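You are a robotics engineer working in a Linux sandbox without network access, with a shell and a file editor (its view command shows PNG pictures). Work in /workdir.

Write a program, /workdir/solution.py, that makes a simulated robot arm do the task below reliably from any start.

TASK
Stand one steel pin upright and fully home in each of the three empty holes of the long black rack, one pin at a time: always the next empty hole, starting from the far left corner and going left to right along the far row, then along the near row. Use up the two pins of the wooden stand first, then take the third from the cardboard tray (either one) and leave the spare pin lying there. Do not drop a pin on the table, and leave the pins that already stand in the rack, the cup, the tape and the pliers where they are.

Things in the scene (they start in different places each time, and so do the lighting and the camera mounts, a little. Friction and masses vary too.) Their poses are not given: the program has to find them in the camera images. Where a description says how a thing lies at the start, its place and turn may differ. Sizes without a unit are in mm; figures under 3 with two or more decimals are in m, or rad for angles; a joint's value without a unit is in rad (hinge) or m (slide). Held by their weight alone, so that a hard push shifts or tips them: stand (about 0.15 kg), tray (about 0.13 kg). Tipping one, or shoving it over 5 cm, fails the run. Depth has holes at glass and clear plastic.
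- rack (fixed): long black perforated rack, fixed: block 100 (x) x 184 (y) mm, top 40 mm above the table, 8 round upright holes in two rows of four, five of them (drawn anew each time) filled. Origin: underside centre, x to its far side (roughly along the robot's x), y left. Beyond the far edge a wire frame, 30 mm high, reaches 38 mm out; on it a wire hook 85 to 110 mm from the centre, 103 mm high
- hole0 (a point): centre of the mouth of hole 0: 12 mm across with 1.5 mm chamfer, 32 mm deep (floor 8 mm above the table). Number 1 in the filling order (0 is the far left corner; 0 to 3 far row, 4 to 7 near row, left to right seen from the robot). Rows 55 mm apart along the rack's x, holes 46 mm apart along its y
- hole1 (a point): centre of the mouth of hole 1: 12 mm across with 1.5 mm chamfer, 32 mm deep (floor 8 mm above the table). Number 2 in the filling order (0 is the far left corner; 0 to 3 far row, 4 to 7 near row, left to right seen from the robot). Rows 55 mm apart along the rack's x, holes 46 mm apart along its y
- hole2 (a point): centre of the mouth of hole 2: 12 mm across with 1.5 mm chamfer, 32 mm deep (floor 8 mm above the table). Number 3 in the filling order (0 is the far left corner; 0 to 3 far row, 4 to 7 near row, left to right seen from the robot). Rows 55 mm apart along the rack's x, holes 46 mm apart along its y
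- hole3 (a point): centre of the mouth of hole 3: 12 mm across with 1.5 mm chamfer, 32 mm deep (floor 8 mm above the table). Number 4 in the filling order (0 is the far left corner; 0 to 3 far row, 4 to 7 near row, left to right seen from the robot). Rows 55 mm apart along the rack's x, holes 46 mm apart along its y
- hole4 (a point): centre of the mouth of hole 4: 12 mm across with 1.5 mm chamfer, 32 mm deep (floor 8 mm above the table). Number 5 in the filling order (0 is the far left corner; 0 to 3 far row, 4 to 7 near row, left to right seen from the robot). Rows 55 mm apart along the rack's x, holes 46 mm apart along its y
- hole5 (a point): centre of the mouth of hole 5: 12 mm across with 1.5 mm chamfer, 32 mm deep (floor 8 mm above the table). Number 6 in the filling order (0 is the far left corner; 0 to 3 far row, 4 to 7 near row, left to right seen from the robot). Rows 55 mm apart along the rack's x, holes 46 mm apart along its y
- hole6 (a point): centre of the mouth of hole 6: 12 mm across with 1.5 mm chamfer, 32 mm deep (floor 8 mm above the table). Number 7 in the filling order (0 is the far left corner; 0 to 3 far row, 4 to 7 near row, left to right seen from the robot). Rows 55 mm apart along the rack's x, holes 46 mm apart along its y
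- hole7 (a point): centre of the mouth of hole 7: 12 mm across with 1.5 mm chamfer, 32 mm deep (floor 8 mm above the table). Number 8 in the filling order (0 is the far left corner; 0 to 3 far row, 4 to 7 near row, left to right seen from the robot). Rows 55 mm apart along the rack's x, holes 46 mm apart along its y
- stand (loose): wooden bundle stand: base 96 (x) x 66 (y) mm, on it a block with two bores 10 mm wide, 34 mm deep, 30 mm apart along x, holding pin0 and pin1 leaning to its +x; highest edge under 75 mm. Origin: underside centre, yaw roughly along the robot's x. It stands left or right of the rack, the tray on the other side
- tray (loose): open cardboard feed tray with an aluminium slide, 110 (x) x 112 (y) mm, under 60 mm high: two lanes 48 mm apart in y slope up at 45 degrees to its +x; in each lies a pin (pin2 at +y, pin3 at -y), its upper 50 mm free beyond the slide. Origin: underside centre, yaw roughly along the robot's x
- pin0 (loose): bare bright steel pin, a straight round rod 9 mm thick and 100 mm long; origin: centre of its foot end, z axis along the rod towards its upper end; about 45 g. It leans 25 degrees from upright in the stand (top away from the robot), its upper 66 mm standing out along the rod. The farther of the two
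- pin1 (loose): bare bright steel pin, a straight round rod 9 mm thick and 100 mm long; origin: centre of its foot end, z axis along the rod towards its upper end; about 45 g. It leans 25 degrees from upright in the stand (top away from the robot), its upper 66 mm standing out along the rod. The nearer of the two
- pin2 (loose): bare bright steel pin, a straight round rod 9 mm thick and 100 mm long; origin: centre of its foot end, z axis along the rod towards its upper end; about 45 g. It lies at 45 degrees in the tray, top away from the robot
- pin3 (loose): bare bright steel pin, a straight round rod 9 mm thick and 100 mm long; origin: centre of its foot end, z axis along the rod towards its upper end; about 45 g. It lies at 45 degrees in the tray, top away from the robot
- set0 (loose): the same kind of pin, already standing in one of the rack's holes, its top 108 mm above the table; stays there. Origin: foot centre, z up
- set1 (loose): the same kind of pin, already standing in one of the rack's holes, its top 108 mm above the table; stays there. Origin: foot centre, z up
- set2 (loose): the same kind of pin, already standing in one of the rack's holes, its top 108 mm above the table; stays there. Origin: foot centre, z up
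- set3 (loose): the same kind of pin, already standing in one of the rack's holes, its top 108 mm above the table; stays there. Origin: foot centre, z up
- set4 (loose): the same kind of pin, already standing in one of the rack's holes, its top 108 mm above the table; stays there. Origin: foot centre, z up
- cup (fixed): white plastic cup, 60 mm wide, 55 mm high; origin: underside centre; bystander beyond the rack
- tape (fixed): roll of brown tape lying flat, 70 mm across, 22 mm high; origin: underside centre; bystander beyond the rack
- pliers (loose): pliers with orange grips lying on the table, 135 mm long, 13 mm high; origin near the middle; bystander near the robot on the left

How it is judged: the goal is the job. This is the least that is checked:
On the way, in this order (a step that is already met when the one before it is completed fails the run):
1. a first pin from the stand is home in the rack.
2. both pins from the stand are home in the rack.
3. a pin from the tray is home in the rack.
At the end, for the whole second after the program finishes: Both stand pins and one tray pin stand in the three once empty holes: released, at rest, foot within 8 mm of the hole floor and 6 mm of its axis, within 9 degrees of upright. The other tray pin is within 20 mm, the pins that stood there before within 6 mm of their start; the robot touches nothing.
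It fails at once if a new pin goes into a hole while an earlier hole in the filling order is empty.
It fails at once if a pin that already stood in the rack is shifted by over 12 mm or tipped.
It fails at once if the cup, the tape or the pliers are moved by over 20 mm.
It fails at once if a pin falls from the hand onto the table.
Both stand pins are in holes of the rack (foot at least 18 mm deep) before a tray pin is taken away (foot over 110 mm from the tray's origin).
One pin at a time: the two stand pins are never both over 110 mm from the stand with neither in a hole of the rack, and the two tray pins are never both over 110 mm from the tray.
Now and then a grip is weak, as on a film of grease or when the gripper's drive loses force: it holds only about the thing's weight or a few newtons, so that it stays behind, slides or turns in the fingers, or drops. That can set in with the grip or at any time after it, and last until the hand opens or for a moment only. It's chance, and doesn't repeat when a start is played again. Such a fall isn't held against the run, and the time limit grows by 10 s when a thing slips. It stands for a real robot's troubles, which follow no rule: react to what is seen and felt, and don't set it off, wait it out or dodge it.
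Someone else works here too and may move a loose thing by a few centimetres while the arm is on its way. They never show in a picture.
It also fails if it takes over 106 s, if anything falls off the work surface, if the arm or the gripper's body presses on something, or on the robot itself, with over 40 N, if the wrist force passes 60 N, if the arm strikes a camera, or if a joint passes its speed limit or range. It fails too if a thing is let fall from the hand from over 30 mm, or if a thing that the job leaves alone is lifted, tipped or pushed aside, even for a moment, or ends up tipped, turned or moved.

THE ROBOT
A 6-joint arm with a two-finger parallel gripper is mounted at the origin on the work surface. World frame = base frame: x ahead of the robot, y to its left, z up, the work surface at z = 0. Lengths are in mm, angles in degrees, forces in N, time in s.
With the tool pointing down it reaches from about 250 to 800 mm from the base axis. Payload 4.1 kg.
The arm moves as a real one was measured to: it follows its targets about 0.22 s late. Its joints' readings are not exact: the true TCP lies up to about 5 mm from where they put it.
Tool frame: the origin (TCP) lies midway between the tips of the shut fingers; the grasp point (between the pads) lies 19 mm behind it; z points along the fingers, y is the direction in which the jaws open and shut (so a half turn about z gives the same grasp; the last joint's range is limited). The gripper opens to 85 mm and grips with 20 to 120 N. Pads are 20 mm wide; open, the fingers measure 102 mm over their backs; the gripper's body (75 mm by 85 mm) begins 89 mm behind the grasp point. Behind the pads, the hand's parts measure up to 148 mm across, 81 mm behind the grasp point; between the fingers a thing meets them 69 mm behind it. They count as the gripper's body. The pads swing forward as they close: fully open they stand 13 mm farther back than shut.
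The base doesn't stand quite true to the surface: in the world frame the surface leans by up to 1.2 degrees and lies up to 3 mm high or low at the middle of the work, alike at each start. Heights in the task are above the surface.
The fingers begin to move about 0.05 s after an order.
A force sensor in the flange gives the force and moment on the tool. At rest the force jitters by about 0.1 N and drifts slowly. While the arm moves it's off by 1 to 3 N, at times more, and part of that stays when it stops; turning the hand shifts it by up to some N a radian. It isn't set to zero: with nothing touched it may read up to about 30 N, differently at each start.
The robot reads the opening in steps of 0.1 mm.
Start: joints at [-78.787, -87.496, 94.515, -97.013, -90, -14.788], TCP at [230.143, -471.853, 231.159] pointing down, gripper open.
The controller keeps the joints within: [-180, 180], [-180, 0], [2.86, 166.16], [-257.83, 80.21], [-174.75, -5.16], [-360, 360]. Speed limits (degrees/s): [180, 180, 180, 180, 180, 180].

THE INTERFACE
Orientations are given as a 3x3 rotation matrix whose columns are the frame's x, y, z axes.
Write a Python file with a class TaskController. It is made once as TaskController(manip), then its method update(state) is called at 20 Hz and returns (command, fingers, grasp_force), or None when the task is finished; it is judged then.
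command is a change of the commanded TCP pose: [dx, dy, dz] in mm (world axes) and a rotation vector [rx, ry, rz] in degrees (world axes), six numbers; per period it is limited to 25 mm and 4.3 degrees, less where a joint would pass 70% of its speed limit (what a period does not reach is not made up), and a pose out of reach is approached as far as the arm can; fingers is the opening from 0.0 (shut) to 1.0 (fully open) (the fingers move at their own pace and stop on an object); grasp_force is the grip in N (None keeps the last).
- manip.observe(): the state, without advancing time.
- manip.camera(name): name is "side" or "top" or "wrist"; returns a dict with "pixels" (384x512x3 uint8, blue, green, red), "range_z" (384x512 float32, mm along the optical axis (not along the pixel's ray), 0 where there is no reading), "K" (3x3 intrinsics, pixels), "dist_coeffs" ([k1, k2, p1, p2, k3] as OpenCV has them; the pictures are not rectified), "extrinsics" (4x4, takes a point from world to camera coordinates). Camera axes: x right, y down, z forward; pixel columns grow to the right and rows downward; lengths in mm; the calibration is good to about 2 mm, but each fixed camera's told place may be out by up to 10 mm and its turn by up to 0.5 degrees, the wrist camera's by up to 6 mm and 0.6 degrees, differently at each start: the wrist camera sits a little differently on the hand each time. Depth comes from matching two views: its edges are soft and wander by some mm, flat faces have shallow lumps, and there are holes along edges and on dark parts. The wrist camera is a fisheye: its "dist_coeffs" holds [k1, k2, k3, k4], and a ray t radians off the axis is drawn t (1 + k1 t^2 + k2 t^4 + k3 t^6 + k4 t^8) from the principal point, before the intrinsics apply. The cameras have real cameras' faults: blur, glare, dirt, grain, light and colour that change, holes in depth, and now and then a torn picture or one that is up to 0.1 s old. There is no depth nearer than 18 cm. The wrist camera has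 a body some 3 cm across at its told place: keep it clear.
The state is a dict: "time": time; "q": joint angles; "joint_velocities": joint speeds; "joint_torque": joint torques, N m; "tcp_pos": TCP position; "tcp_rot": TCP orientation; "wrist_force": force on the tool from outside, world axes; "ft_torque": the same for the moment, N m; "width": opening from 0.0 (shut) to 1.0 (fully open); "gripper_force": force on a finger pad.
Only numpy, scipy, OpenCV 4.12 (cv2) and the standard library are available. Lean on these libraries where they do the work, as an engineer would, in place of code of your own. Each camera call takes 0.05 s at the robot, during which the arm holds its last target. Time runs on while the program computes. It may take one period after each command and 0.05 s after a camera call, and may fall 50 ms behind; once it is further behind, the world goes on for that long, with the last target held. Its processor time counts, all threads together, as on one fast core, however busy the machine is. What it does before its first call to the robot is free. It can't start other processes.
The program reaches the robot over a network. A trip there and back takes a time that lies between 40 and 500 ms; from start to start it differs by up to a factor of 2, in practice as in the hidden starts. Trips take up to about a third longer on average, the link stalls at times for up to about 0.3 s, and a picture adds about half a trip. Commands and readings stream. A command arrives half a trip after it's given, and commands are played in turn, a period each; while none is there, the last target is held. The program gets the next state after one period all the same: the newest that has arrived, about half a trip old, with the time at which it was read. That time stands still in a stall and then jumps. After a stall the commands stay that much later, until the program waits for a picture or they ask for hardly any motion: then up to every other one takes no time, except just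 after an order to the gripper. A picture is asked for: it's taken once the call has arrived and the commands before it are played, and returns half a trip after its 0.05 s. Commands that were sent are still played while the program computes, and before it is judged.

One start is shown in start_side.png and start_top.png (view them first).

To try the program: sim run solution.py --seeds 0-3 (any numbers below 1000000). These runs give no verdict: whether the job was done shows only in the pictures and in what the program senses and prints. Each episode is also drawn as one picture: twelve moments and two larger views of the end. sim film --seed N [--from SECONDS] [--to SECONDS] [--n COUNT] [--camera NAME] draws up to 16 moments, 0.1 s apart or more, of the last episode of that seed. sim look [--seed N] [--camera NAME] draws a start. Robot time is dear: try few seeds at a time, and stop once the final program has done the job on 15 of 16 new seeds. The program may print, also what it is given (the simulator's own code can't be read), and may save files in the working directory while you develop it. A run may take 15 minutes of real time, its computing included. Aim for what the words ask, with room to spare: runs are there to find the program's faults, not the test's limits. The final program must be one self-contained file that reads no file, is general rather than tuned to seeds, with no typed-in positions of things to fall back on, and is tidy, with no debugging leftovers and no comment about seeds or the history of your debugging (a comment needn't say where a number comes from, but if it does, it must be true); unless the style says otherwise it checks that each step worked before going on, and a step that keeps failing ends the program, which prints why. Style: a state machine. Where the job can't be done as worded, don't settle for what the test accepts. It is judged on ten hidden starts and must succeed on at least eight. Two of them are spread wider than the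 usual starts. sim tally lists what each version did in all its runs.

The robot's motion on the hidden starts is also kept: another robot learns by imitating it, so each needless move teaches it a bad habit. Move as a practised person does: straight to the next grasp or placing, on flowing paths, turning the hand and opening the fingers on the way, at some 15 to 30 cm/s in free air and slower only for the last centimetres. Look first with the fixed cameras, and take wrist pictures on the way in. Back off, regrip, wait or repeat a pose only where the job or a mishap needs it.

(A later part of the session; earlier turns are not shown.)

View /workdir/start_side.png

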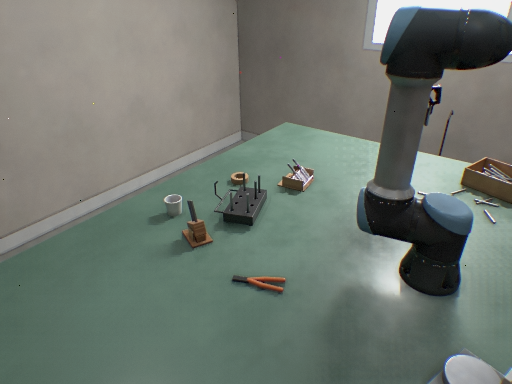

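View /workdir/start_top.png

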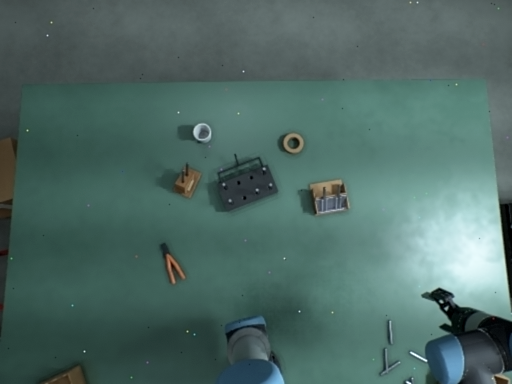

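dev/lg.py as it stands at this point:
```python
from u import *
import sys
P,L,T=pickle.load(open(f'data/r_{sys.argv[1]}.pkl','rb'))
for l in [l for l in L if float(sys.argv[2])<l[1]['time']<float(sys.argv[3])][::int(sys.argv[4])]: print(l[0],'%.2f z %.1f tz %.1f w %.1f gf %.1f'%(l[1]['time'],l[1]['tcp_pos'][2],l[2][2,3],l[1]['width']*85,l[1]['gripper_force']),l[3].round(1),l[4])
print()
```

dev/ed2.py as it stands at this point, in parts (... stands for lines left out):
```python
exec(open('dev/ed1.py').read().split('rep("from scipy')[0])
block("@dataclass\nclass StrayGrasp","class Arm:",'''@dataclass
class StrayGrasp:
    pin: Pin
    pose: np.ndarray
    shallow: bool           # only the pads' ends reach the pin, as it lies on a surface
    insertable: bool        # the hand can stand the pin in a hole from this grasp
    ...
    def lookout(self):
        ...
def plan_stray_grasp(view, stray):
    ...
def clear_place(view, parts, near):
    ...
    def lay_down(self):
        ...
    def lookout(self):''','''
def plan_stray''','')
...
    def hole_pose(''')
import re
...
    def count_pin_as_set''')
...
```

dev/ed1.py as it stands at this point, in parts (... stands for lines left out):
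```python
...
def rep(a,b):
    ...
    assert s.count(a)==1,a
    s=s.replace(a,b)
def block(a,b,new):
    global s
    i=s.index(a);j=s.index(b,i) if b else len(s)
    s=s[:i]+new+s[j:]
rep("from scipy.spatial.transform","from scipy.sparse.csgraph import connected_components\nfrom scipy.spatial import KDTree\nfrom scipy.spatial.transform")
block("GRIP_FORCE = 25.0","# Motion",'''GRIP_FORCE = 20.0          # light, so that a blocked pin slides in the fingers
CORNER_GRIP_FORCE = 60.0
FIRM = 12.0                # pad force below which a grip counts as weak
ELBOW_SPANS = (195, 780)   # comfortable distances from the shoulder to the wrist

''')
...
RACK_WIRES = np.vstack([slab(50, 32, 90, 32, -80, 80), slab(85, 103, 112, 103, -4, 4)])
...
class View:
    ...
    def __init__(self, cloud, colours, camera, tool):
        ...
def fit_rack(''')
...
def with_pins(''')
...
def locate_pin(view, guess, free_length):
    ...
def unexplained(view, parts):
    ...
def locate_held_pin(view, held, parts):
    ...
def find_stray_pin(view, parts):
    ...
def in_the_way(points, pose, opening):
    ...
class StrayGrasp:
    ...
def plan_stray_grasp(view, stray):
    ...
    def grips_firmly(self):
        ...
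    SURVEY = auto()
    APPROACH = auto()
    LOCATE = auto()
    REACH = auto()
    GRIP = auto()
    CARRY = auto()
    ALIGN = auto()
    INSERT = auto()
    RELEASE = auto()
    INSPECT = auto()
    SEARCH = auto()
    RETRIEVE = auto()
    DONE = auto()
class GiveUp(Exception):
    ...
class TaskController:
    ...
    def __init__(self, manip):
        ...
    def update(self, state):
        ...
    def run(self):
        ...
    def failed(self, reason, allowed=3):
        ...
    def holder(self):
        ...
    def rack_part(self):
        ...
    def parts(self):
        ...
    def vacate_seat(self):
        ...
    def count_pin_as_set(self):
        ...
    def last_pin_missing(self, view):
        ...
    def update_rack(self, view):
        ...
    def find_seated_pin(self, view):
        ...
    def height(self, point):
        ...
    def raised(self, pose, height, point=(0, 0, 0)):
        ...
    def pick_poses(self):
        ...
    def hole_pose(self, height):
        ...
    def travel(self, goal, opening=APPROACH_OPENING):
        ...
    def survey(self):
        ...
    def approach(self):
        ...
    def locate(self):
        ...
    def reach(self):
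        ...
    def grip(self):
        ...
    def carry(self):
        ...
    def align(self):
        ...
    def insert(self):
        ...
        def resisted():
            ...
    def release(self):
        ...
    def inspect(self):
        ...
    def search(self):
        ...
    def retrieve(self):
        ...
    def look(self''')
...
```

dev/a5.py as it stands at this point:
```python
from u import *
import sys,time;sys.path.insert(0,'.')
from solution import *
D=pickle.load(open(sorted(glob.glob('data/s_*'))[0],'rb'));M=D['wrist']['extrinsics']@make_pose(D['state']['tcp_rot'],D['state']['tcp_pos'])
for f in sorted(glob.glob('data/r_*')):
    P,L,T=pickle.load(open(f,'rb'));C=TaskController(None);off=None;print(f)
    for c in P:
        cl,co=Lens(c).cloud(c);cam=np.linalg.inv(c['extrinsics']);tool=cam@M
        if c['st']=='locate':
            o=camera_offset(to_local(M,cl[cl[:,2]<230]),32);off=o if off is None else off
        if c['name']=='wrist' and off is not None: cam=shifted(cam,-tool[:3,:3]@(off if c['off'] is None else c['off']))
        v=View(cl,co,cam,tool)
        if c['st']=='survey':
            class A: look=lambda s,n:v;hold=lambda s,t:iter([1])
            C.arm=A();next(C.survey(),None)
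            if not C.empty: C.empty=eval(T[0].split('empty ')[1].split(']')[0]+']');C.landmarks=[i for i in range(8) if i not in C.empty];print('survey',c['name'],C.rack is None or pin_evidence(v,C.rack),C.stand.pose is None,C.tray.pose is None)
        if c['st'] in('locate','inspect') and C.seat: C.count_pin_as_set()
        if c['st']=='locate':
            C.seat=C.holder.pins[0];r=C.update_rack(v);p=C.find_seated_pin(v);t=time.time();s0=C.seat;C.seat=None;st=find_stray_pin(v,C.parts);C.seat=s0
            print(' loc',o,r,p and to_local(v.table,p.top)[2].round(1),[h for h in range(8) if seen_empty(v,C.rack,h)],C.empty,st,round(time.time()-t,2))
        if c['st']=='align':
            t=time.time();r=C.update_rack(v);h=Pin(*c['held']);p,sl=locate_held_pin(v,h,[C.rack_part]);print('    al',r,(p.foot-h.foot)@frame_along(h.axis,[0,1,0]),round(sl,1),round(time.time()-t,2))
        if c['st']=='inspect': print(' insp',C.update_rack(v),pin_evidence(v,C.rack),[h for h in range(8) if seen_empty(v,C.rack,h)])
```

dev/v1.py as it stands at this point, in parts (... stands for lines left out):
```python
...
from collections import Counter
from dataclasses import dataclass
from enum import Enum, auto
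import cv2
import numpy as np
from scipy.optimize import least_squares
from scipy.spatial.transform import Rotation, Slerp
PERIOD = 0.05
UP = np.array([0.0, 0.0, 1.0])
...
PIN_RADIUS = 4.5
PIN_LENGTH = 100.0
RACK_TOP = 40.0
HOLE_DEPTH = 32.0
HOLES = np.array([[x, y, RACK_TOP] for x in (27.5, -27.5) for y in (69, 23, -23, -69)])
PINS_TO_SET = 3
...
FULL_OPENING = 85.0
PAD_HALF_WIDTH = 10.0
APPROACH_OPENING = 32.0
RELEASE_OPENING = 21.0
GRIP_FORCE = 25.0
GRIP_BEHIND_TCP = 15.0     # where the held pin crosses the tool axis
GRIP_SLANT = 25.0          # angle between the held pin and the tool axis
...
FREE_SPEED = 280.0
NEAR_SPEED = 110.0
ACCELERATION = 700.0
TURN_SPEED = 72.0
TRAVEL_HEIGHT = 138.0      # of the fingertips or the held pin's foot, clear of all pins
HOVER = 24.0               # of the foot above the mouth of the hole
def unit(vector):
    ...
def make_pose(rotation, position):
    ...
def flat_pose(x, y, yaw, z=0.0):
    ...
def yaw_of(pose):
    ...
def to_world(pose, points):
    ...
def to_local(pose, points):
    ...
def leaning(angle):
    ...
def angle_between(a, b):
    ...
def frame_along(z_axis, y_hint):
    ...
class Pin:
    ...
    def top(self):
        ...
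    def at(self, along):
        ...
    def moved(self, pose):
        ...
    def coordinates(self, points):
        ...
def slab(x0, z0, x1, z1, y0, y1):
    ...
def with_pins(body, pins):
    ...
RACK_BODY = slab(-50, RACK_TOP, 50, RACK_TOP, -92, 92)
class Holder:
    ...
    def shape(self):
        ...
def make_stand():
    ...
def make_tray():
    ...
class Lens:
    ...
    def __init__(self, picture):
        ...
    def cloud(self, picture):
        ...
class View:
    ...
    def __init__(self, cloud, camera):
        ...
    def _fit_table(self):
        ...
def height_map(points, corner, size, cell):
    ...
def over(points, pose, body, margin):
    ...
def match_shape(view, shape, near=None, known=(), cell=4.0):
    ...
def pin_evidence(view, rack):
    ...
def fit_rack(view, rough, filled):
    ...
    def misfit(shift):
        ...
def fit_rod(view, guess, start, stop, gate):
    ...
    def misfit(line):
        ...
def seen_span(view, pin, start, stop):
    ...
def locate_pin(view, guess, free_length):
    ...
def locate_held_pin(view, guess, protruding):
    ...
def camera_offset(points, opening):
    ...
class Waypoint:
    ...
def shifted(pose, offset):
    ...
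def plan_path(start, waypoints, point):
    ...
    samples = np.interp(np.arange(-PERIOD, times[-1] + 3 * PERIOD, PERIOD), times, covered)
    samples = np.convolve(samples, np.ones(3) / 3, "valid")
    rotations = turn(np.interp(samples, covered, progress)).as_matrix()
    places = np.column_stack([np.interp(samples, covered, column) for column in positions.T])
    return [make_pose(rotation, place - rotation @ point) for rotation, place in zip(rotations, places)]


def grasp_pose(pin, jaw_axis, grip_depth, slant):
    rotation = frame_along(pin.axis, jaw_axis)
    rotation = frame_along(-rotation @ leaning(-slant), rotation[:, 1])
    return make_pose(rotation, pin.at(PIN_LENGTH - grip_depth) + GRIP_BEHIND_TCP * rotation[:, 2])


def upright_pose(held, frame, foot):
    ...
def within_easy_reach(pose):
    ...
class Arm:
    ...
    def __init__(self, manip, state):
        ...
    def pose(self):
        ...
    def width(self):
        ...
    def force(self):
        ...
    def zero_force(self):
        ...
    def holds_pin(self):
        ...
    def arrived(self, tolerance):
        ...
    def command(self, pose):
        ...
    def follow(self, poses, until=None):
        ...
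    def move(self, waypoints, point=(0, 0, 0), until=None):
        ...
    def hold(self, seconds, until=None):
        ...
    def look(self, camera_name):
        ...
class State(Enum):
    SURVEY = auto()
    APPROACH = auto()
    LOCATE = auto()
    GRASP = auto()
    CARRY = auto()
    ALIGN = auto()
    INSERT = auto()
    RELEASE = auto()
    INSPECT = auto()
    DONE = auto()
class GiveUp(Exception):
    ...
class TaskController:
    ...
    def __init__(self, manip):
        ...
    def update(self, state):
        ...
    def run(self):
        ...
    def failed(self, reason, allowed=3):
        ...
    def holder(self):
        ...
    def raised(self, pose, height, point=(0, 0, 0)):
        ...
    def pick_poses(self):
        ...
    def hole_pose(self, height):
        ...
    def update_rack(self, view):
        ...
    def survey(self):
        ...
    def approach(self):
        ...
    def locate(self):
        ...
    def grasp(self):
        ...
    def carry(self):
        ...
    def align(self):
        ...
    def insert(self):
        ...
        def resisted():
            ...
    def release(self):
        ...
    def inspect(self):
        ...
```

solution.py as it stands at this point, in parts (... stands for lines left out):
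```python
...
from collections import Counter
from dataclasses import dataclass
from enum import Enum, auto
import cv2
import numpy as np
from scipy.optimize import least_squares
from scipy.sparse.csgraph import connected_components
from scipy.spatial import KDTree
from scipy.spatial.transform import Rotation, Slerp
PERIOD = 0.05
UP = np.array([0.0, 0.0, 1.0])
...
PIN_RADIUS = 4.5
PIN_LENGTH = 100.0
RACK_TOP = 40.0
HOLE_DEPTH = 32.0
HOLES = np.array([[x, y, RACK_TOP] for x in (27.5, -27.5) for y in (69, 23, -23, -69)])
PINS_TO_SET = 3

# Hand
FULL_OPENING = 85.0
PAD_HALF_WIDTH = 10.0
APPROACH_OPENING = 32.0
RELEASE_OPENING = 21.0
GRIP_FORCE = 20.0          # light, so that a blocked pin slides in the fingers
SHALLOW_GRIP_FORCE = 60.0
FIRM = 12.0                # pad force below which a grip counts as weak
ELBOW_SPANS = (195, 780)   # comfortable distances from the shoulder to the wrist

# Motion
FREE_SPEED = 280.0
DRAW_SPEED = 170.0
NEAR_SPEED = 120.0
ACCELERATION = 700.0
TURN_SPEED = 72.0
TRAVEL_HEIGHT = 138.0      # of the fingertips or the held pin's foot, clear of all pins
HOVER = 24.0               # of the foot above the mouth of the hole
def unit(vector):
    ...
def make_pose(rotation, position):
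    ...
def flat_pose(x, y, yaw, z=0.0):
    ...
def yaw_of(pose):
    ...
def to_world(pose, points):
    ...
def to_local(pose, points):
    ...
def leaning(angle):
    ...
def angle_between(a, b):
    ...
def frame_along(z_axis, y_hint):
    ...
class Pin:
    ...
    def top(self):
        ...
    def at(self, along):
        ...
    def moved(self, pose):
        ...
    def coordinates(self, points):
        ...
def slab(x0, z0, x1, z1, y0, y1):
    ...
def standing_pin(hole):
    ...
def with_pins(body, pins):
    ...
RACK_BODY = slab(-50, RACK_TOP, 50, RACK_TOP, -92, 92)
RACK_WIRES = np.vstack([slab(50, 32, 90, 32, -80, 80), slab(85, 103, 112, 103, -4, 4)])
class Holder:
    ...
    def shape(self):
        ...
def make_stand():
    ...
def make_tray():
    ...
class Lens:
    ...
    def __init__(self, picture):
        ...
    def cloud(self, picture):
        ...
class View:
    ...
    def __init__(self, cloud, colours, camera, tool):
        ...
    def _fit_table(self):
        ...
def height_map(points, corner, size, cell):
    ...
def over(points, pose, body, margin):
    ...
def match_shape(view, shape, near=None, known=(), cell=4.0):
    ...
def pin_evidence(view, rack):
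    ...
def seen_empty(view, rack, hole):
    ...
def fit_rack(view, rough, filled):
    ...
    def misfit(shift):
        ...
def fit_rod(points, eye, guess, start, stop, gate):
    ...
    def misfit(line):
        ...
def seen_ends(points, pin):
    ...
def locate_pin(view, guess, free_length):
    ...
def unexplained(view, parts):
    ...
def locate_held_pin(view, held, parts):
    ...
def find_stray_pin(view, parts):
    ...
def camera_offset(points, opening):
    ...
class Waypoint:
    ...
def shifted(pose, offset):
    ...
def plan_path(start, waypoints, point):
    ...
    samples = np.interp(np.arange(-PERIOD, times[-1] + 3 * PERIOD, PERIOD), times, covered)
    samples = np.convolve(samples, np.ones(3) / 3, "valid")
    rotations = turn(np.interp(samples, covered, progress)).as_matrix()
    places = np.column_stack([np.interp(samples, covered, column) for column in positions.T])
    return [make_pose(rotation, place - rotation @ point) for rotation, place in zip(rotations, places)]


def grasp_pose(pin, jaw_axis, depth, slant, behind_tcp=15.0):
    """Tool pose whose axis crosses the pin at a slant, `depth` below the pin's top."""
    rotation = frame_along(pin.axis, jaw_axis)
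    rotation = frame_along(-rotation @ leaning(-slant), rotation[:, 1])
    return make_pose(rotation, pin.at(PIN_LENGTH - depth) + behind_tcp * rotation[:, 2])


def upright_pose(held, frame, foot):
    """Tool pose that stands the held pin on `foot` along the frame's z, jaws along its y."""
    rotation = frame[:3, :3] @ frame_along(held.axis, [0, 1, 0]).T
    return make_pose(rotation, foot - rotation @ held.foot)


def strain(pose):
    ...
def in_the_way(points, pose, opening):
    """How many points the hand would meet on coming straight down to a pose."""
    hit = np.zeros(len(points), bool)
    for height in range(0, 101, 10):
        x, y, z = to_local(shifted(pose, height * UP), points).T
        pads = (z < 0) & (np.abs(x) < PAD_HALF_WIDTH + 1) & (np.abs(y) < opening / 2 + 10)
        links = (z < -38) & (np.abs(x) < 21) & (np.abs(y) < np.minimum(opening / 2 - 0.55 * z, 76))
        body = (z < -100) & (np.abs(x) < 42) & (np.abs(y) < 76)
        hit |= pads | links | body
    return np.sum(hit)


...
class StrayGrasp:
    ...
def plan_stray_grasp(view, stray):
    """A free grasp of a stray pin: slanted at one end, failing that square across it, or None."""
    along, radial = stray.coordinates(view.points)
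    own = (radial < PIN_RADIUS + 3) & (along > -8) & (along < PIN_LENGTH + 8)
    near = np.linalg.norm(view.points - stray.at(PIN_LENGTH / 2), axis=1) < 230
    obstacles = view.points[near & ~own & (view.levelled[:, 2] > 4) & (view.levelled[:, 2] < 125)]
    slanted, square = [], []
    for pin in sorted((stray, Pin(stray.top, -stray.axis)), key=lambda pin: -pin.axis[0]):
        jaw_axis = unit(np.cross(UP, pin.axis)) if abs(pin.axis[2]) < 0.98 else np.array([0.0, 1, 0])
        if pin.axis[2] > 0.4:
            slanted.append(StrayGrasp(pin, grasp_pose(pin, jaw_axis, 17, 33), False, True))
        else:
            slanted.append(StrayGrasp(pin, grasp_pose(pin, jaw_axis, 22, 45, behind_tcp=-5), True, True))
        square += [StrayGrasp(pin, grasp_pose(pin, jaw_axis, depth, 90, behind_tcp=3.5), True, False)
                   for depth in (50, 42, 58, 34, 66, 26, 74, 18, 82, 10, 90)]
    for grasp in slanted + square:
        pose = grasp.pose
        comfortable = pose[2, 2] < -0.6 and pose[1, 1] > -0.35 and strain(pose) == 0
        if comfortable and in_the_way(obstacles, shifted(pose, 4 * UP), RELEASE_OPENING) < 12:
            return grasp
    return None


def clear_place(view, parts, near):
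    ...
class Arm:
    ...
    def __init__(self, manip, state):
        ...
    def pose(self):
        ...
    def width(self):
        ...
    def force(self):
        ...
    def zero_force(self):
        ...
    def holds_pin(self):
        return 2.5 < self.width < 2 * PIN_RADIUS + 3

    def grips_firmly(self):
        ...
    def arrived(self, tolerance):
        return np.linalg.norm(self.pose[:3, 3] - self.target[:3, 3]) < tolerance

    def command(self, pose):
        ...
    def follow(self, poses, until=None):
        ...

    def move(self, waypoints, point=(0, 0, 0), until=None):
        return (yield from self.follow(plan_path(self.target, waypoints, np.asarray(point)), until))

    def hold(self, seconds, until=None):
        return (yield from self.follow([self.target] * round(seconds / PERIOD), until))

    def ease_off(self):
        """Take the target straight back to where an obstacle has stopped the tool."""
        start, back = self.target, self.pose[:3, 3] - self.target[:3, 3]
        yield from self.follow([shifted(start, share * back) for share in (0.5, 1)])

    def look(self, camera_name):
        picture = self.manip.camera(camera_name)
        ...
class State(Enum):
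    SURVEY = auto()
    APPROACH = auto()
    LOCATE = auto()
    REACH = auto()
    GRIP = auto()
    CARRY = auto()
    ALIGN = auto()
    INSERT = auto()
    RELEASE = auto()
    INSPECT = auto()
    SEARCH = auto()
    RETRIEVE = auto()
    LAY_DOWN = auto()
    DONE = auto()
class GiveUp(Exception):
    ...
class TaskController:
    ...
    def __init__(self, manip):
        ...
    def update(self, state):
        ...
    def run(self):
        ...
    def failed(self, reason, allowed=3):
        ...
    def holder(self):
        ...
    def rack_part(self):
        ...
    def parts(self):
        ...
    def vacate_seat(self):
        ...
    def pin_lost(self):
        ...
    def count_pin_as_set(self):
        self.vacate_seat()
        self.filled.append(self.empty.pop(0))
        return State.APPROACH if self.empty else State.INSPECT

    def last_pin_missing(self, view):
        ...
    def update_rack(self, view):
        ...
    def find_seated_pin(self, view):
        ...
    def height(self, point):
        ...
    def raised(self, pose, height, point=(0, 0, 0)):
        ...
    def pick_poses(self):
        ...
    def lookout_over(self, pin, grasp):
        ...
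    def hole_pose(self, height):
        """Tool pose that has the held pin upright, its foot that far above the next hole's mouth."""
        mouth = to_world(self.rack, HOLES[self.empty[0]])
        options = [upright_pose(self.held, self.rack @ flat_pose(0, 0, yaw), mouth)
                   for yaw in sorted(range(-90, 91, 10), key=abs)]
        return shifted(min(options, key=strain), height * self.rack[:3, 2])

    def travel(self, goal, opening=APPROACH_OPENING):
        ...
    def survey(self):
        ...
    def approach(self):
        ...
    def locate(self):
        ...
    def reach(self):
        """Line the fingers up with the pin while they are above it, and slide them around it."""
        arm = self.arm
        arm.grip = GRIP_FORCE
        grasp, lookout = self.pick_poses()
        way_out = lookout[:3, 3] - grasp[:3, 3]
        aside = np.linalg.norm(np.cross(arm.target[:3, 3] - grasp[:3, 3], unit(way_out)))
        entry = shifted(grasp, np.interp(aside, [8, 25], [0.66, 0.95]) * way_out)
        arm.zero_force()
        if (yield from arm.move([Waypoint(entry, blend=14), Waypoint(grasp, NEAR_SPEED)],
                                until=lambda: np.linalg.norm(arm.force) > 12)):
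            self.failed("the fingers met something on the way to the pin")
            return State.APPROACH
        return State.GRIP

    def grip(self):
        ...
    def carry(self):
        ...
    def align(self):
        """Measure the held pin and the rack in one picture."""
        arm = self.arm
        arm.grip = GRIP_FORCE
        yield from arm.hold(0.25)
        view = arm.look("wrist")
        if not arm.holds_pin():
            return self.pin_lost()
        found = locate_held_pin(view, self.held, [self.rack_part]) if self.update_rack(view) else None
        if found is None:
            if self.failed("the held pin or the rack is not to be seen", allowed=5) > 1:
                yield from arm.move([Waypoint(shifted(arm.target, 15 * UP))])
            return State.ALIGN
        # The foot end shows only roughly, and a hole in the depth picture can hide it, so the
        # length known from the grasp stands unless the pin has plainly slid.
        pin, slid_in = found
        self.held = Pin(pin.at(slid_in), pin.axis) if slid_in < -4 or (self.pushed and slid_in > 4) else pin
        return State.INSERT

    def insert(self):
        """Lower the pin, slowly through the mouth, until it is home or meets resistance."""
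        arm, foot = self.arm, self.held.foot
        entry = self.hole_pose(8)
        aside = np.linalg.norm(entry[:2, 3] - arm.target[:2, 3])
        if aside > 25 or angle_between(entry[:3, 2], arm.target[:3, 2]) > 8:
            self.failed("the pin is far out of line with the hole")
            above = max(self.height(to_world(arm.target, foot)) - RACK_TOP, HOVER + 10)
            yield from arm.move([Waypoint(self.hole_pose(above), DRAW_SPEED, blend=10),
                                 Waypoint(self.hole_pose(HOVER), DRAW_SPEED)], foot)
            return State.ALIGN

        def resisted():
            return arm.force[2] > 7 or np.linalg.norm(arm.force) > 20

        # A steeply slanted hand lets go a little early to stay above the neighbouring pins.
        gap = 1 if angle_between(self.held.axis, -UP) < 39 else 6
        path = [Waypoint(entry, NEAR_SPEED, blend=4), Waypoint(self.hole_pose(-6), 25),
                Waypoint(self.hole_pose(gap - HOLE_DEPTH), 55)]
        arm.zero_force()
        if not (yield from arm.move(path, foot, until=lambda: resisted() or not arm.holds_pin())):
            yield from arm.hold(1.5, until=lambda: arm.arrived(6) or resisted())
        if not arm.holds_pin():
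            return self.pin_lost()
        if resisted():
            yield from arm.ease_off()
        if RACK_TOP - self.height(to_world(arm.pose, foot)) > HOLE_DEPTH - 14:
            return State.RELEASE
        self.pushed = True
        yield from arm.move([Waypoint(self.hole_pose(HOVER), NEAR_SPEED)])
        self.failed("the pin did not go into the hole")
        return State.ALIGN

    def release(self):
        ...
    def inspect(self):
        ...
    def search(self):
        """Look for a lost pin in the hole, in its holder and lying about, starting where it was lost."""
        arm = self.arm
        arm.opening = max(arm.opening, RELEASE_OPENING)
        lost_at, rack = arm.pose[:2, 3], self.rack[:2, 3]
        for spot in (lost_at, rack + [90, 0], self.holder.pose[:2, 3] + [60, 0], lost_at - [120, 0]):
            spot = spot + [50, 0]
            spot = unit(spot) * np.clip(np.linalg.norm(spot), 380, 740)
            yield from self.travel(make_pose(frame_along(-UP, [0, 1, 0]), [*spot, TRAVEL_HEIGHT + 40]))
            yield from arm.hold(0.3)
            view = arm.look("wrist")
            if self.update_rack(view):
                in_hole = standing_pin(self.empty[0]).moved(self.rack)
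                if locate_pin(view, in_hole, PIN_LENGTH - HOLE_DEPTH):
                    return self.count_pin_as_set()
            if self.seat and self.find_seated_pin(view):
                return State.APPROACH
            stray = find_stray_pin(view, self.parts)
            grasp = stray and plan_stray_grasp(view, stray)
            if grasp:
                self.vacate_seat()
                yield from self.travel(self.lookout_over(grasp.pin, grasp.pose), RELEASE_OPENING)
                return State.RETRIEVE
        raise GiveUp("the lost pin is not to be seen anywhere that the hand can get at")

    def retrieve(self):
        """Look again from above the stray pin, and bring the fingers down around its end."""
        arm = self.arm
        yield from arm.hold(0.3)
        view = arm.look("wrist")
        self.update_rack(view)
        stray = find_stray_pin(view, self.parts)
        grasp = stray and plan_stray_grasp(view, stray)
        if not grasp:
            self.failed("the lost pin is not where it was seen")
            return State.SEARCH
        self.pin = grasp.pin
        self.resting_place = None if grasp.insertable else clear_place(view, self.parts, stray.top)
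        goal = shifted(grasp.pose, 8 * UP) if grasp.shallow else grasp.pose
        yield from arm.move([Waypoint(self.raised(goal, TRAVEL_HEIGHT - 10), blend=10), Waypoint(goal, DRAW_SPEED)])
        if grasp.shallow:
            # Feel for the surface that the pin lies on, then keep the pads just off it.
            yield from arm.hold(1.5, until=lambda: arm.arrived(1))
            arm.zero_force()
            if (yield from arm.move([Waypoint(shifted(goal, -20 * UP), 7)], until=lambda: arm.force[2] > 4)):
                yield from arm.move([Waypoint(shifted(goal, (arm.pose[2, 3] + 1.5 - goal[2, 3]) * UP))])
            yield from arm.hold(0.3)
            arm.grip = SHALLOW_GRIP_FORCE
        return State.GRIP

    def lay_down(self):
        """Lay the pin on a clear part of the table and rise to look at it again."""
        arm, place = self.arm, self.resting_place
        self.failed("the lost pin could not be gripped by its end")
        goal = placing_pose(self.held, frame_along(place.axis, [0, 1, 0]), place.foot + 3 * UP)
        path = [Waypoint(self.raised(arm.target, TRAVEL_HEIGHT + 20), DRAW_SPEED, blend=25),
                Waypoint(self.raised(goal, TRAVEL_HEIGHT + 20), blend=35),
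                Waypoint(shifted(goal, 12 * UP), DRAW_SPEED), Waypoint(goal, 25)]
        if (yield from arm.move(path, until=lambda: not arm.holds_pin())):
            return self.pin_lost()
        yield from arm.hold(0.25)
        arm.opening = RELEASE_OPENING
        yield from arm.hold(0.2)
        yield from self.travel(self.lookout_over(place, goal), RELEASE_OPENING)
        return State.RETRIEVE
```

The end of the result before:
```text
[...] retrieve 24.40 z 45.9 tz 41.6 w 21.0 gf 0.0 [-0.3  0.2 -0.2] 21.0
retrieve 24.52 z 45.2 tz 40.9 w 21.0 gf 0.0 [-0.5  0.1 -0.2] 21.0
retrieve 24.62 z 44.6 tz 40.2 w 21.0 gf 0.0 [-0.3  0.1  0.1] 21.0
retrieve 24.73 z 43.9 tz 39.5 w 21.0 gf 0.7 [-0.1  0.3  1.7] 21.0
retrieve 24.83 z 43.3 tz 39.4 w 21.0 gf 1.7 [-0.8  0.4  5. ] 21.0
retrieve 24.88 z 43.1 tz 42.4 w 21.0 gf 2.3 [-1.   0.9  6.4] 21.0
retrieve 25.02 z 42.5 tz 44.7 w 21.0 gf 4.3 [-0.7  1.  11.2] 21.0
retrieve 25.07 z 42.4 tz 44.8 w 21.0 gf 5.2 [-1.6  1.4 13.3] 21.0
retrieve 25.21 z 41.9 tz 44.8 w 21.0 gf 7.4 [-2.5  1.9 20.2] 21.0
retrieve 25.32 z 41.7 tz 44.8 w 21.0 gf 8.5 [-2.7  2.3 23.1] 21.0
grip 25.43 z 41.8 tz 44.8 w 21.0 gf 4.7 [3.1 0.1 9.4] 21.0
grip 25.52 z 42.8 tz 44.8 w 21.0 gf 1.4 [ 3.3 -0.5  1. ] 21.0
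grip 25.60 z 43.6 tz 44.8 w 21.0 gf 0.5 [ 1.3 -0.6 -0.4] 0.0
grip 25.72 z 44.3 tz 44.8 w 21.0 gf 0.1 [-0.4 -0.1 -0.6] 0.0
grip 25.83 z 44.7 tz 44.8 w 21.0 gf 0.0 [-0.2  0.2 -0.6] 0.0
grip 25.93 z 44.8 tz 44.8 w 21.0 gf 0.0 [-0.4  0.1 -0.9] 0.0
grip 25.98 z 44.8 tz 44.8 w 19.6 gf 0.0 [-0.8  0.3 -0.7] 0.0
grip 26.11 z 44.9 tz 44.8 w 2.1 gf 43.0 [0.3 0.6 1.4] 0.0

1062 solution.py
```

```bash
cd /workdir; cat > dev/ed3.py <<'E'
exec(open('dev/ed1.py').read().split('rep("from scipy')[0])
rep("SHALLOW_GRIP_FORCE = 60.0","SHALLOW_GRIP_FORCE = 32.0  # for a pin held by the pads' ends alone")
rep("return 2.5 < self.width","return 1.5 < self.width")
block("def upright_pose","    return make_pose(rotation, foot -",'''def placing_pose(held, frame, foot):
    """Tool pose that puts the held pin on `foot`, along the frame's z, with the jaws along its y."""
    rotation = frame[:3, :3] @ frame_along(held.axis, [0, 1, 0]).T
''')
rep("[upright_pose(","[placing_pose(")
rep('''        stray = find_stray_pin(view, self.parts)
        grasp = stray and plan_stray_grasp(view, stray)
        if not grasp:''','''        # A pin that is partly hidden from here is looked for where it was last seen.
        stray = find_stray_pin(view, self.parts) or fit_rod(
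            view.points[unexplained(view, self.parts)], view.eye, self.pin, 0, PIN_LENGTH, gate=11)
        grasp = stray and plan_stray_grasp(view, stray)
        if not grasp:''')
rep("                self.vacate_seat()\n                yield","                self.vacate_seat()\n                self.pin = grasp.pin\n                yield")
rep("        yield from self.travel(self.lookout_over(place","        self.pin = place\n        yield from self.travel(self.lookout_over(place")
open('solution.py','w').write(s)
E
python3 dev/ed3.py; cat > dev/a7.py <<'E'
src=open('dev/a5.py').read().split("        if c['st'] in('locate','inspect')")[0].replace("sorted(glob.glob('data/r_*'))","['data/r_%s.pkl'%a for a in sys.argv[1:]]")
exec(src+'''
        if c['st'] in('search','retrieve'):
            if not C.filled: C.filled.append(C.empty.pop(0));C.stand.pins=[]
            t=time.time();r=C.update_rack(v);st=find_stray_pin(v,C.parts);g=st and plan_stray_grasp(v,st)
            print(c['st'],r,st and st.moved(np.linalg.inv(C.rack)),g and (g.insertable,g.pin.coordinates(g.pose[:3,3])),time.time()-t)
''')
E
OPENBLAS_NUM_THREADS=1 python3 dev/a7.py 15462811 14737169;cat solution.py dev/wrap.py dev/f_drop.py > dev/t.py; sim run dev/t.py --seeds 8-10 | grep -v "survey\|drawn"
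```

```text
data/r_15462811.pkl
search True Pin(foot=array([ 32.4 , -59.83,  54.98]), axis=array([ 0.77,  0.41, -0.48])) (False, (np.float64(33.99999850063809), np.float64(3.5000000000003473))) 0.06427645683288574
retrieve True Pin(foot=array([ 40.64, -60.3 ,  55.68]), axis=array([ 0.71,  0.46, -0.53])) (False, (np.float64(26.000000914939008), np.float64(3.50000000000014))) 0.07445335388183594
search True Pin(foot=array([ 37.13, -62.04,  51.41]), axis=array([ 0.77,  0.46, -0.44])) (False, (np.float64(33.99999614716089), np.float64(3.500000000002108))) 0.06928062438964844
retrieve True Pin(foot=array([ 39.  , -62.  ,  51.48]), axis=array([ 0.73,  0.49, -0.48])) None 0.07478022575378418
search True Pin(foot=array([ 38.5 , -61.88,  51.73]), axis=array([ 0.73,  0.49, -0.47])) (False, (np.float64(26.00000309179877), np.float64(3.500000000001375))) 0.06567597389221191
retrieve True Pin(foot=array([ 38.96, -61.51,  51.73]), axis=array([ 0.73,  0.48, -0.49])) None 0.07042193412780762
search True Pin(foot=array([ 37.96, -62.18,  51.63]), axis=array([ 0.74,  0.48, -0.47])) (False, (np.float64(18.00000123199306), np.float64(3.500000000000211))) 0.06730198860168457
retrieve True Pin(foot=array([ 38.39, -62.23,  52.24]), axis=array([ 0.72,  0.48, -0.5 ])) None 0.07339072227478027
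search True Pin(foot=array([ 38.49, -62.61,  51.81]), axis=array([ 0.71,  0.52, -0.47])) None 0.06703615188598633
search True Pin(foot=array([ 37.98, -61.7 ,  52.26]), axis=array([ 0.73,  0.5 , -0.47])) (False, (np.float64(34.00000105214747), np.float64(3.500000000000163))) 0.07480859756469727
retrieve True Pin(foot=array([ 38.42, -62.19,  51.59]), axis=array([ 0.72,  0.5 , -0.47])) (False, (np.float64(18.00000017420835), np.float64(3.4999999999999885))) 0.0778348445892334
data/r_14737169.pkl
search True Pin(foot=array([ -0.54, -52.2 ,  44.31]), axis=array([0.47, 0.88, 0.  ])) None 0.06197810173034668
search True Pin(foot=array([ -1.75, -51.59,  44.24]), axis=array([0.48, 0.88, 0.  ])) None 0.07335448265075684
search True None None 0.05080008506774902
search True None None 0.05267071723937988
seed 8: ran (47.3 s, 0.4 s of it while the program computed)
  peaks (forces smoothed over 0.04 s; joint_speed as a share of its limit): {'wrist_N': 34.38, 'joint_speed': 0.55}
  printed:
    5.2 locate>REACH dtop [-1.3 -4.  -3.3] lean 27.1 h 120.7 cam [-1.4 -1.2  0. ]
    10.3 align>INSERT dfoot [ 0.2  0.2 -0. ] dax [ 0.  -0.1] drack [ 7.  -0.3  1.7]
    12.2 insert>RELEASE Fmax [1.2 0.9 1.2] Fend [-1.2  0.6 -0.1] w 7.5 gf 22
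    15.4 locate>REACH dtop [ 4.2  2.4 -0.4] lean 26.2 h 109.3 cam [-1.4 -1.2  0. ]
    DROP [547.5 259.  204.9]
    19.0 s: the pin slipped out of the fingers; trying again.
    22.1 search>RETRIEVE 
    28.1 retrieve>GRIP Fmax [ 8.5  9.5 34.7] Fend [-4.  -2.1 26.9] w 21.0 gf 10
    32.4 align>INSERT dfoot [-0.1 -2.   0. ] dax [-0.   1.7] drack [ 0.2 -0.8  0.9]
    34.0 insert>RELEASE Fmax [0.8 1.6 0.9] Fend [0.8 0.6 0.6] w 4.6 gf 34
    36.9 locate>REACH dtop [ 0.1  4.3 -1.9] lean 44.7 h 86.3 cam [-1.4 -1.2  0. ]
    41.5 align>INSERT dfoot [-0.8 -0.1  0. ] dax [0.6 0.3] drack [-3.9 -0.8  0.5]
    43.2 insert>RELEASE Fmax [1.1 1.  1. ] Fend [-0.1  0.5  0.3] w 7.2 gf 22
    44.9 inspect>DONE 
    Done: three pins set.
    r_15987367.pkl
seed 9: ran (46.83 s, 0.47 s of it while the program computed)
  peaks (forces smoothed over 0.04 s; joint_speed as a share of its limit): {'wrist_N': 45.8, 'joint_speed': 0.47}
  printed:
    4.4 locate>REACH dtop [-10.8  -9.4   5.8] lean 26.6 h 121.6 cam [0.7 3.  0. ]
    8.5 align>INSERT dfoot [8.7 0.  0.5] dax [-5.   0.1] drack [-13.9  -6.5   0.4]
    10.8 insert>RELEASE Fmax [1.7 1.1 1.4] Fend [ 1.6 -0.5 -1.3] w 8.2 gf 8
    13.2 locate>REACH dtop [ 1.  -0.7 -0.9] lean 26.5 h 108.8 cam [0.7 3.  0. ]
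    DROP [572.   92.1 205.5]
    17.4 s: the pin slipped out of the fingers; trying again.
    17.4 align>SEARCH dfoot [0. 0. 0.] dax [ 0. -0.] drack [0. 0. 0.]
    20.9 search>RETRIEVE 
    26.9 retrieve>GRIP Fmax [10.4 19.  45.8] Fend [-2.7  0.9  9.5] w 21.0 gf 1
    31.6 align>INSERT dfoot [ 0.9 -1.3  0. ] dax [0.1 1.2] drack [-4.4  1.6 -2.3]
    33.2 insert>RELEASE Fmax [1.3 1.3 0.8] Fend [ 0.9 -0.3 -0.8] w 4.6 gf 34
    36.2 locate>REACH dtop [-10.7  -4.9   6.3] lean 45.1 h 86.1 cam [0.7 3.  0. ]
    41.0 align>INSERT dfoot [1.2 0.3 0. ] dax [-0.6 -0. ] drack [-3.7  1.4  0.5]
    42.8 insert>RELEASE Fmax [1.1 1.2 1.2] Fend [ 0.7  0.  -0.1] w 7.2 gf 22
    44.4 inspect>DONE 
    Done: three pins set.
    r_15995001.pkl
seed 10: ran (46.43 s, 1.18 s of it while the program computed)
  peaks (forces smoothed over 0.04 s; joint_speed as a share of its limit): {'wrist_N': 3.99, 'joint_speed': 0.51}
  printed:
    4.0 locate>REACH dtop [-0.4 -2.1 -0.3] lean 26.1 h 121.5 cam [-3.5 -3.5  0. ]
    9.0 align>INSERT dfoot [-0.3 -0.5 -0. ] dax [-0.5  0.6] drack [-1.8  1.3  1.9]
    10.8 insert>RELEASE Fmax [0.9 0.9 1.3] Fend [-0.3 -0.   0.1] w 7.5 gf 22
    13.7 locate>REACH dtop [ 6.7  3.9 -0.3] lean 26.4 h 109.3 cam [-3.5 -3.5  0. ]
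    DROP [ 553.1 -242.2  190. ]
    17.3 s: the pin slipped out of the fingers; trying again.
    20.4 search>RETRIEVE 
    21.2 s: the lost pin is not where it was seen; trying again.
    21.2 retrieve>SEARCH Fmax [13.3  2.1  1.8] Fend [13.3 -0.1 -0.3] w 21.0 gf 0
    28.8 search>RETRIEVE 
    29.6 s: the lost pin is not where it was seen; trying again.
    29.6 retrieve>SEARCH Fmax [16.   1.1  1.2] Fend [16.   0.9  0.2] w 21.0 gf 0
    37.2 search>RETRIEVE 
    38.0 s: the lost pin is not where it was seen; trying again.
    38.0 retrieve>SEARCH Fmax [15.3  1.1  1.7] Fend [15.3  0.6  0.8] w 21.0 gf 0
    42.5 search>RETRIEVE 
    Stopped in RETRIEVE: the lost pin is not where it was seen.
    r_15984900.pkl
3 run
```

```bash
cd /workdir; python3 dev/lg.py 15995001 23.6 27 3; python3 dev/lg.py 15987367 27.2 28.4 2; cat > dev/ed4.py <<'E'
exec(open('dev/ed1.py').read().split('rep("from scipy')[0])
rep("    slanted, square = [], []\n","""    if len(obstacles):      # lone points are depth noise along edges
        obstacles = obstacles[KDTree(obstacles).query(obstacles, k=[7])[0][:, 0] < 4]
    slanted, square = [], []
""")
rep('''grasp_pose(pin, jaw_axis, depth, 90, behind_tcp=3.5), True, False)
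                   for depth in (50, 42, 58, 34, 66, 26, 74, 18, 82, 10, 90)]''','''shallow_grasp_pose(pin, jaw_axis, depth, slant), True, False)
                   for depth in (50, 42, 58, 34, 66, 26, 74, 18, 82, 10, 90) for slant in (90, 70, 110)]''')
rep("grasp_pose(pin, jaw_axis, 22, 45, behind_tcp=-5)","shallow_grasp_pose(pin, jaw_axis, 8, 45)")
rep("def placing_pose(",'''def shallow_grasp_pose(pin, jaw_axis, depth, slant):
    """Tool pose that has the pads' lower corners just past the pin's axis, `depth` from its top."""
    rotation = grasp_pose(pin, jaw_axis, depth, slant)[:3, :3]
    corner = pin.at(PIN_LENGTH - depth) + (PIN_RADIUS - 1) * np.cross(rotation[:, 1], pin.axis)
    return make_pose(rotation, corner + np.sign(90 - slant) * PAD_HALF_WIDTH * rotation[:, 0])


def placing_pose(''')
rep("depth, slant, behind_tcp=15.0):","depth, slant):")
rep("+ behind_tcp * rotation","+ GRIP_BEHIND_TCP * rotation")
rep("APPROACH_OPENING = 32.0","GRIP_BEHIND_TCP = 15.0     # where a held pin crosses the tool axis\nAPPROACH_OPENING = 32.0")
rep("RELEASE_OPENING = 21.0","RELEASE_OPENING = 19.0")
rep("SHALLOW_GRIP_FORCE = 32.0","SHALLOW_GRIP_FORCE = 26.0")
rep("        arm.grip = GRIP_FORCE\n        yield from arm.hold(0.25)","        yield from arm.hold(0.25)")
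rep("opening / 2 + 10)","opening / 2 + 9)")
rep("    hit = np.zeros(len(points), bool)\n","    points = points[np.abs(to_local(pose, points)[:, 1]) < 76]\n    hit = np.zeros(len(points), bool)\n")
rep("failing that square across it","failing that anywhere across it")
block("        goal = shifted(grasp.pose, 8 * UP)","            arm.grip = SHALLOW",'''        goal = shifted(grasp.pose, 10 * UP) if grasp.shallow else grasp.pose
        yield from arm.move([Waypoint(self.raised(goal, TRAVEL_HEIGHT - 10), blend=10),
                             Waypoint(goal, DRAW_SPEED)])
        if grasp.shallow:
            # Feel for the surface that the pin lies on, then keep the pads just off it.
            yield from arm.hold(1.5, until=lambda: arm.arrived(0.5))
            arm.zero_force()
            if (yield from arm.move([Waypoint(shifted(goal, -20 * UP), 5)], until=lambda: arm.force[2] > 2.5)):
                yield from arm.ease_off(1.2 * UP)
            yield from arm.hold(0.5)
''')
rep('''def ease_off(self):
        """Take the target straight back to where an obstacle has stopped the tool."""''','''def ease_off(self, clearance):
        """Take the target straight back to just clear of where an obstacle has stopped the tool."""''')
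rep("self.pose[:3, 3] - self.target[:3, 3]\n        yield","self.pose[:3, 3] + clearance - self.target[:3, 3]\n        yield")
rep("arm.ease_off()","arm.ease_off(0.5 * UP)")
open('solution.py','w').write(s)
E
python3 dev/ed4.py;OPENBLAS_NUM_THREADS=1 python3 dev/a7.py 15462811 14737169 15984900
```

```text
retrieve 23.64 z 45.9 tz 21.2 w 21.0 gf 0.0 [ -1.3 -17.9  -9.4] 21.0
retrieve 23.79 z 30.2 tz 21.2 w 21.0 gf 0.0 [ -1.  -16.8 -10. ] 21.0
retrieve 23.94 z 23.7 tz 21.2 w 21.0 gf 0.0 [ -0.8 -17.6  -9.5] 21.0
retrieve 24.07 z 22.0 tz 21.2 w 21.0 gf 0.0 [0. 0. 0.] 21.0
retrieve 24.24 z 21.4 tz 20.7 w 21.0 gf 0.0 [-0.1  0.8  0. ] 21.0
retrieve 24.39 z 21.2 tz 19.8 w 21.0 gf 0.0 [0.  0.5 0.4] 21.0
retrieve 24.52 z 21.1 tz 18.7 w 21.0 gf 0.0 [-0.1  0.6  0.4] 21.0
retrieve 24.68 z 20.7 tz 17.7 w 21.0 gf 0.0 [-0.3  0.7  0.5] 21.0
retrieve 24.82 z 20.0 tz 16.6 w 21.0 gf 0.0 [-0.1  1.  -0.1] 21.0
retrieve 24.99 z 18.9 tz 15.6 w 21.0 gf 0.0 [-0.2  0.8  0.6] 21.0
retrieve 25.10 z 18.2 tz 14.5 w 21.0 gf 0.0 [-0.5  0.7  0.2] 21.0
retrieve 25.29 z 16.9 tz 13.5 w 21.0 gf 0.0 [-0.3  1.2  0.2] 21.0
retrieve 25.44 z 15.8 tz 12.4 w 21.0 gf 0.0 [-0.2  0.7  1.1] 21.0
retrieve 25.56 z 15.0 tz 11.4 w 21.0 gf 0.0 [-0.4  0.4  0.2] 21.0
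retrieve 25.74 z 13.7 tz 10.3 w 21.0 gf 0.0 [-0.1  0.7  0.2] 21.0
retrieve 25.85 z 13.0 tz 9.3 w 21.0 gf 0.0 [-0.5  0.7  0.1] 21.0
retrieve 26.03 z 11.7 tz 8.2 w 21.0 gf 0.0 [-0.1  0.7  0.4] 21.0
retrieve 26.18 z 10.7 tz 7.2 w 21.0 gf 0.0 [0.1 0.8 0.5] 21.0
retrieve 26.34 z 9.7 tz 6.8 w 21.0 gf 3.5 [-1.3 -0.4  7.7] 21.0
retrieve 26.48 z 9.3 tz 10.7 w 21.0 gf 11.2 [-4.9 -2.5 22.9] 21.0
retrieve 26.63 z 8.9 tz 11.2 w 21.0 gf 20.9 [-9.6 -5.1 42. ] 21.0
retrieve 26.79 z 9.1 tz 11.2 w 21.0 gf 16.3 [-8.6 -3.2 32.5] 21.0
grip 26.93 z 9.9 tz 11.2 w 21.0 gf 0.9 [-1.1  1.5  2.1] 21.0

retrieve 27.25 z 13.5 tz 9.3 w 21.0 gf 0.0 [-0.4  0.2  0. ] 21.0
retrieve 27.33 z 12.9 tz 8.6 w 21.0 gf 0.0 [ 0.1  0.3 -0.4] 21.0
retrieve 27.45 z 12.1 tz 7.9 w 21.0 gf 1.4 [-0.4 -0.   2.2] 21.0
retrieve 27.53 z 11.8 tz 9.3 w 21.0 gf 4.0 [-0.7 -0.6  8. ] 21.0
retrieve 27.66 z 11.6 tz 12.6 w 21.0 gf 8.2 [-2.  -1.8 16.3] 21.0
retrieve 27.73 z 11.4 tz 13.4 w 21.0 gf 10.7 [-2.5 -2.5 21.1] 21.0
retrieve 27.84 z 11.2 tz 13.4 w 21.0 gf 14.4 [-3.3 -3.2 28.7] 21.0
retrieve 27.96 z 11.1 tz 13.4 w 21.0 gf 17.4 [-4.5 -4.1 34.7] 21.0
retrieve 28.05 z 11.3 tz 13.4 w 21.0 gf 13.4 [-4.  -2.1 26.9] 21.0
grip 28.15 z 11.8 tz 13.4 w 21.0 gf 4.4 [-2.5 -0.1  8.7] 21.0
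grip 28.24 z 12.3 tz 13.4 w 21.0 gf 0.1 [-0.7 -0.2 -0. ] 0.0
grip 28.36 z 12.9 tz 13.4 w 21.0 gf 0.0 [-0.5 -0.1 -0.3] 0.0

data/r_15462811.pkl
search True Pin(foot=array([ 32.4 , -59.83,  54.98]), axis=array([ 0.77,  0.41, -0.48])) (False, (np.float64(49.999997795056125), np.float64(3.499999922827604))) 0.06858944892883301
retrieve True Pin(foot=array([ 40.64, -60.3 ,  55.68]), axis=array([ 0.71,  0.46, -0.53])) (False, (np.float64(43.396927550315574), np.float64(0.07979858240529733))) 0.08699679374694824
search True Pin(foot=array([ 37.13, -62.04,  51.41]), axis=array([ 0.77,  0.46, -0.44])) (False, (np.float64(33.99999614716095), np.float64(3.4999998016942))) 0.07404589653015137
retrieve True Pin(foot=array([ 39.  , -62.  ,  51.48]), axis=array([ 0.73,  0.49, -0.48])) (False, (np.float64(43.39692037179542), np.float64(0.07979849899561617))) 0.07912087440490723
search True Pin(foot=array([ 38.5 , -61.88,  51.73]), axis=array([ 0.73,  0.49, -0.47])) (False, (np.float64(34.0000040431215), np.float64(3.5000002081041623))) 0.0741736888885498
retrieve True Pin(foot=array([ 38.96, -61.51,  51.73]), axis=array([ 0.73,  0.48, -0.49])) (False, (np.float64(43.39692490926359), np.float64(0.07979855162083956))) 0.07767581939697266
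search True Pin(foot=array([ 37.96, -62.18,  51.63]), axis=array([ 0.74,  0.48, -0.47])) (False, (np.float64(43.39692881892106), np.float64(0.07979859723247325))) 0.07259249687194824
retrieve True Pin(foot=array([ 38.39, -62.23,  52.24]), axis=array([ 0.72,  0.48, -0.5 ])) (False, (np.float64(43.39693015320854), np.float64(0.07979861285565738))) 0.07897210121154785
search True Pin(foot=array([ 38.49, -62.61,  51.81]), axis=array([ 0.71,  0.52, -0.47])) (False, (np.float64(43.39692878119871), np.float64(0.079798596791264))) 0.07379722595214844
search True Pin(foot=array([ 37.98, -61.7 ,  52.26]), axis=array([ 0.73,  0.5 , -0.47])) (False, (np.float64(34.000001052147425), np.float64(3.5000000541548526))) 0.08107757568359375
retrieve True Pin(foot=array([ 38.42, -62.19,  51.59]), axis=array([ 0.72,  0.5 , -0.47])) (False, (np.float64(34.00000032906019), np.float64(3.5000000169369767))) 0.07954525947570801
data/r_14737169.pkl
search True Pin(foot=array([ -0.54, -52.2 ,  44.31]), axis=array([0.47, 0.88, 0.  ])) None 0.08686470985412598
search True Pin(foot=array([ -1.75, -51.59,  44.24]), axis=array([0.48, 0.88, 0.  ])) None 0.0966346263885498
search True None None 0.04431605339050293
search True None None 0.046990156173706055
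data/r_15984900.pkl
search True Pin(foot=array([ 10.53, -74.47,  43.51]), axis=array([0.54, 0.84, 0.01])) (True, (np.float64(84.92894009843128), np.float64(3.57106773672305))) 0.06444096565246582
retrieve True Pin(foot=array([  9.92, -75.27,  43.86]), axis=array([0.53, 0.85, 0.01])) None 0.09746670722961426
search True Pin(foot=array([  9.59, -74.37,  45.03]), axis=array([ 0.55,  0.84, -0.01])) None 0.09317636489868164
search True Pin(foot=array([ 10.59, -74.45,  44.98]), axis=array([ 0.54,  0.84, -0.01])) (True, (np.float64(84.92893205853913), np.float64(3.571067813096669))) 0.07060647010803223
search True Pin(foot=array([  9.56, -76.04,  41.45]), axis=array([0.54, 0.84, 0.04])) (True, (np.float64(84.92892823279139), np.float64(3.5710678494443457))) 0.06395339965820312
retrieve True Pin(foot=array([ 11.54, -75.17,  44.21]), axis=array([0.52, 0.86, 0.  ])) (True, (np.float64(84.92893668300763), np.float64(3.5710677691653507))) 0.06554675102233887
search True Pin(foot=array([ 10.6 , -74.12,  44.29]), axis=array([0.54, 0.84, 0.  ])) (True, (np.float64(84.92892971373675), np.float64(3.5710678353737415))) 0.07025504112243652
search True Pin(foot=array([ 11.02, -73.05,  44.29]), axis=array([ 0.54,  0.84, -0.  ])) (True, (np.float64(84.92893500748816), np.float64(3.571067785081762))) 0.07102489471435547
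search True Pin(foot=array([  8.51, -76.29,  44.85]), axis=array([ 0.55,  0.84, -0.02])) (True, (np.float64(84.92892241256908), np.float64(3.5710679047481007))) 0.06317806243896484
retrieve True Pin(foot=array([ 10.87, -74.72,  44.19]), axis=array([0.53, 0.85, 0.  ])) None 0.09430265426635742
search True Pin(foot=array([ 10.88, -74.29,  43.86]), axis=array([0.53, 0.85, 0.  ])) (True, (np.float64(84.92893668435397), np.float64(3.571067769152559))) 0.06832551956176758
search True Pin(foot=array([ 10.97, -73.55,  43.97]), axis=array([0.54, 0.84, 0.01])) (True, (np.float64(84.9289328257652), np.float64(3.5710678058078424))) 0.06906414031982422
retrieve True Pin(foot=array([ 10.78, -73.95,  44.04]), axis=array([0.53, 0.85, 0.  ])) (True, (np.float64(84.92893658560102), np.float64(3.5710677700906364))) 0.06657719612121582
```

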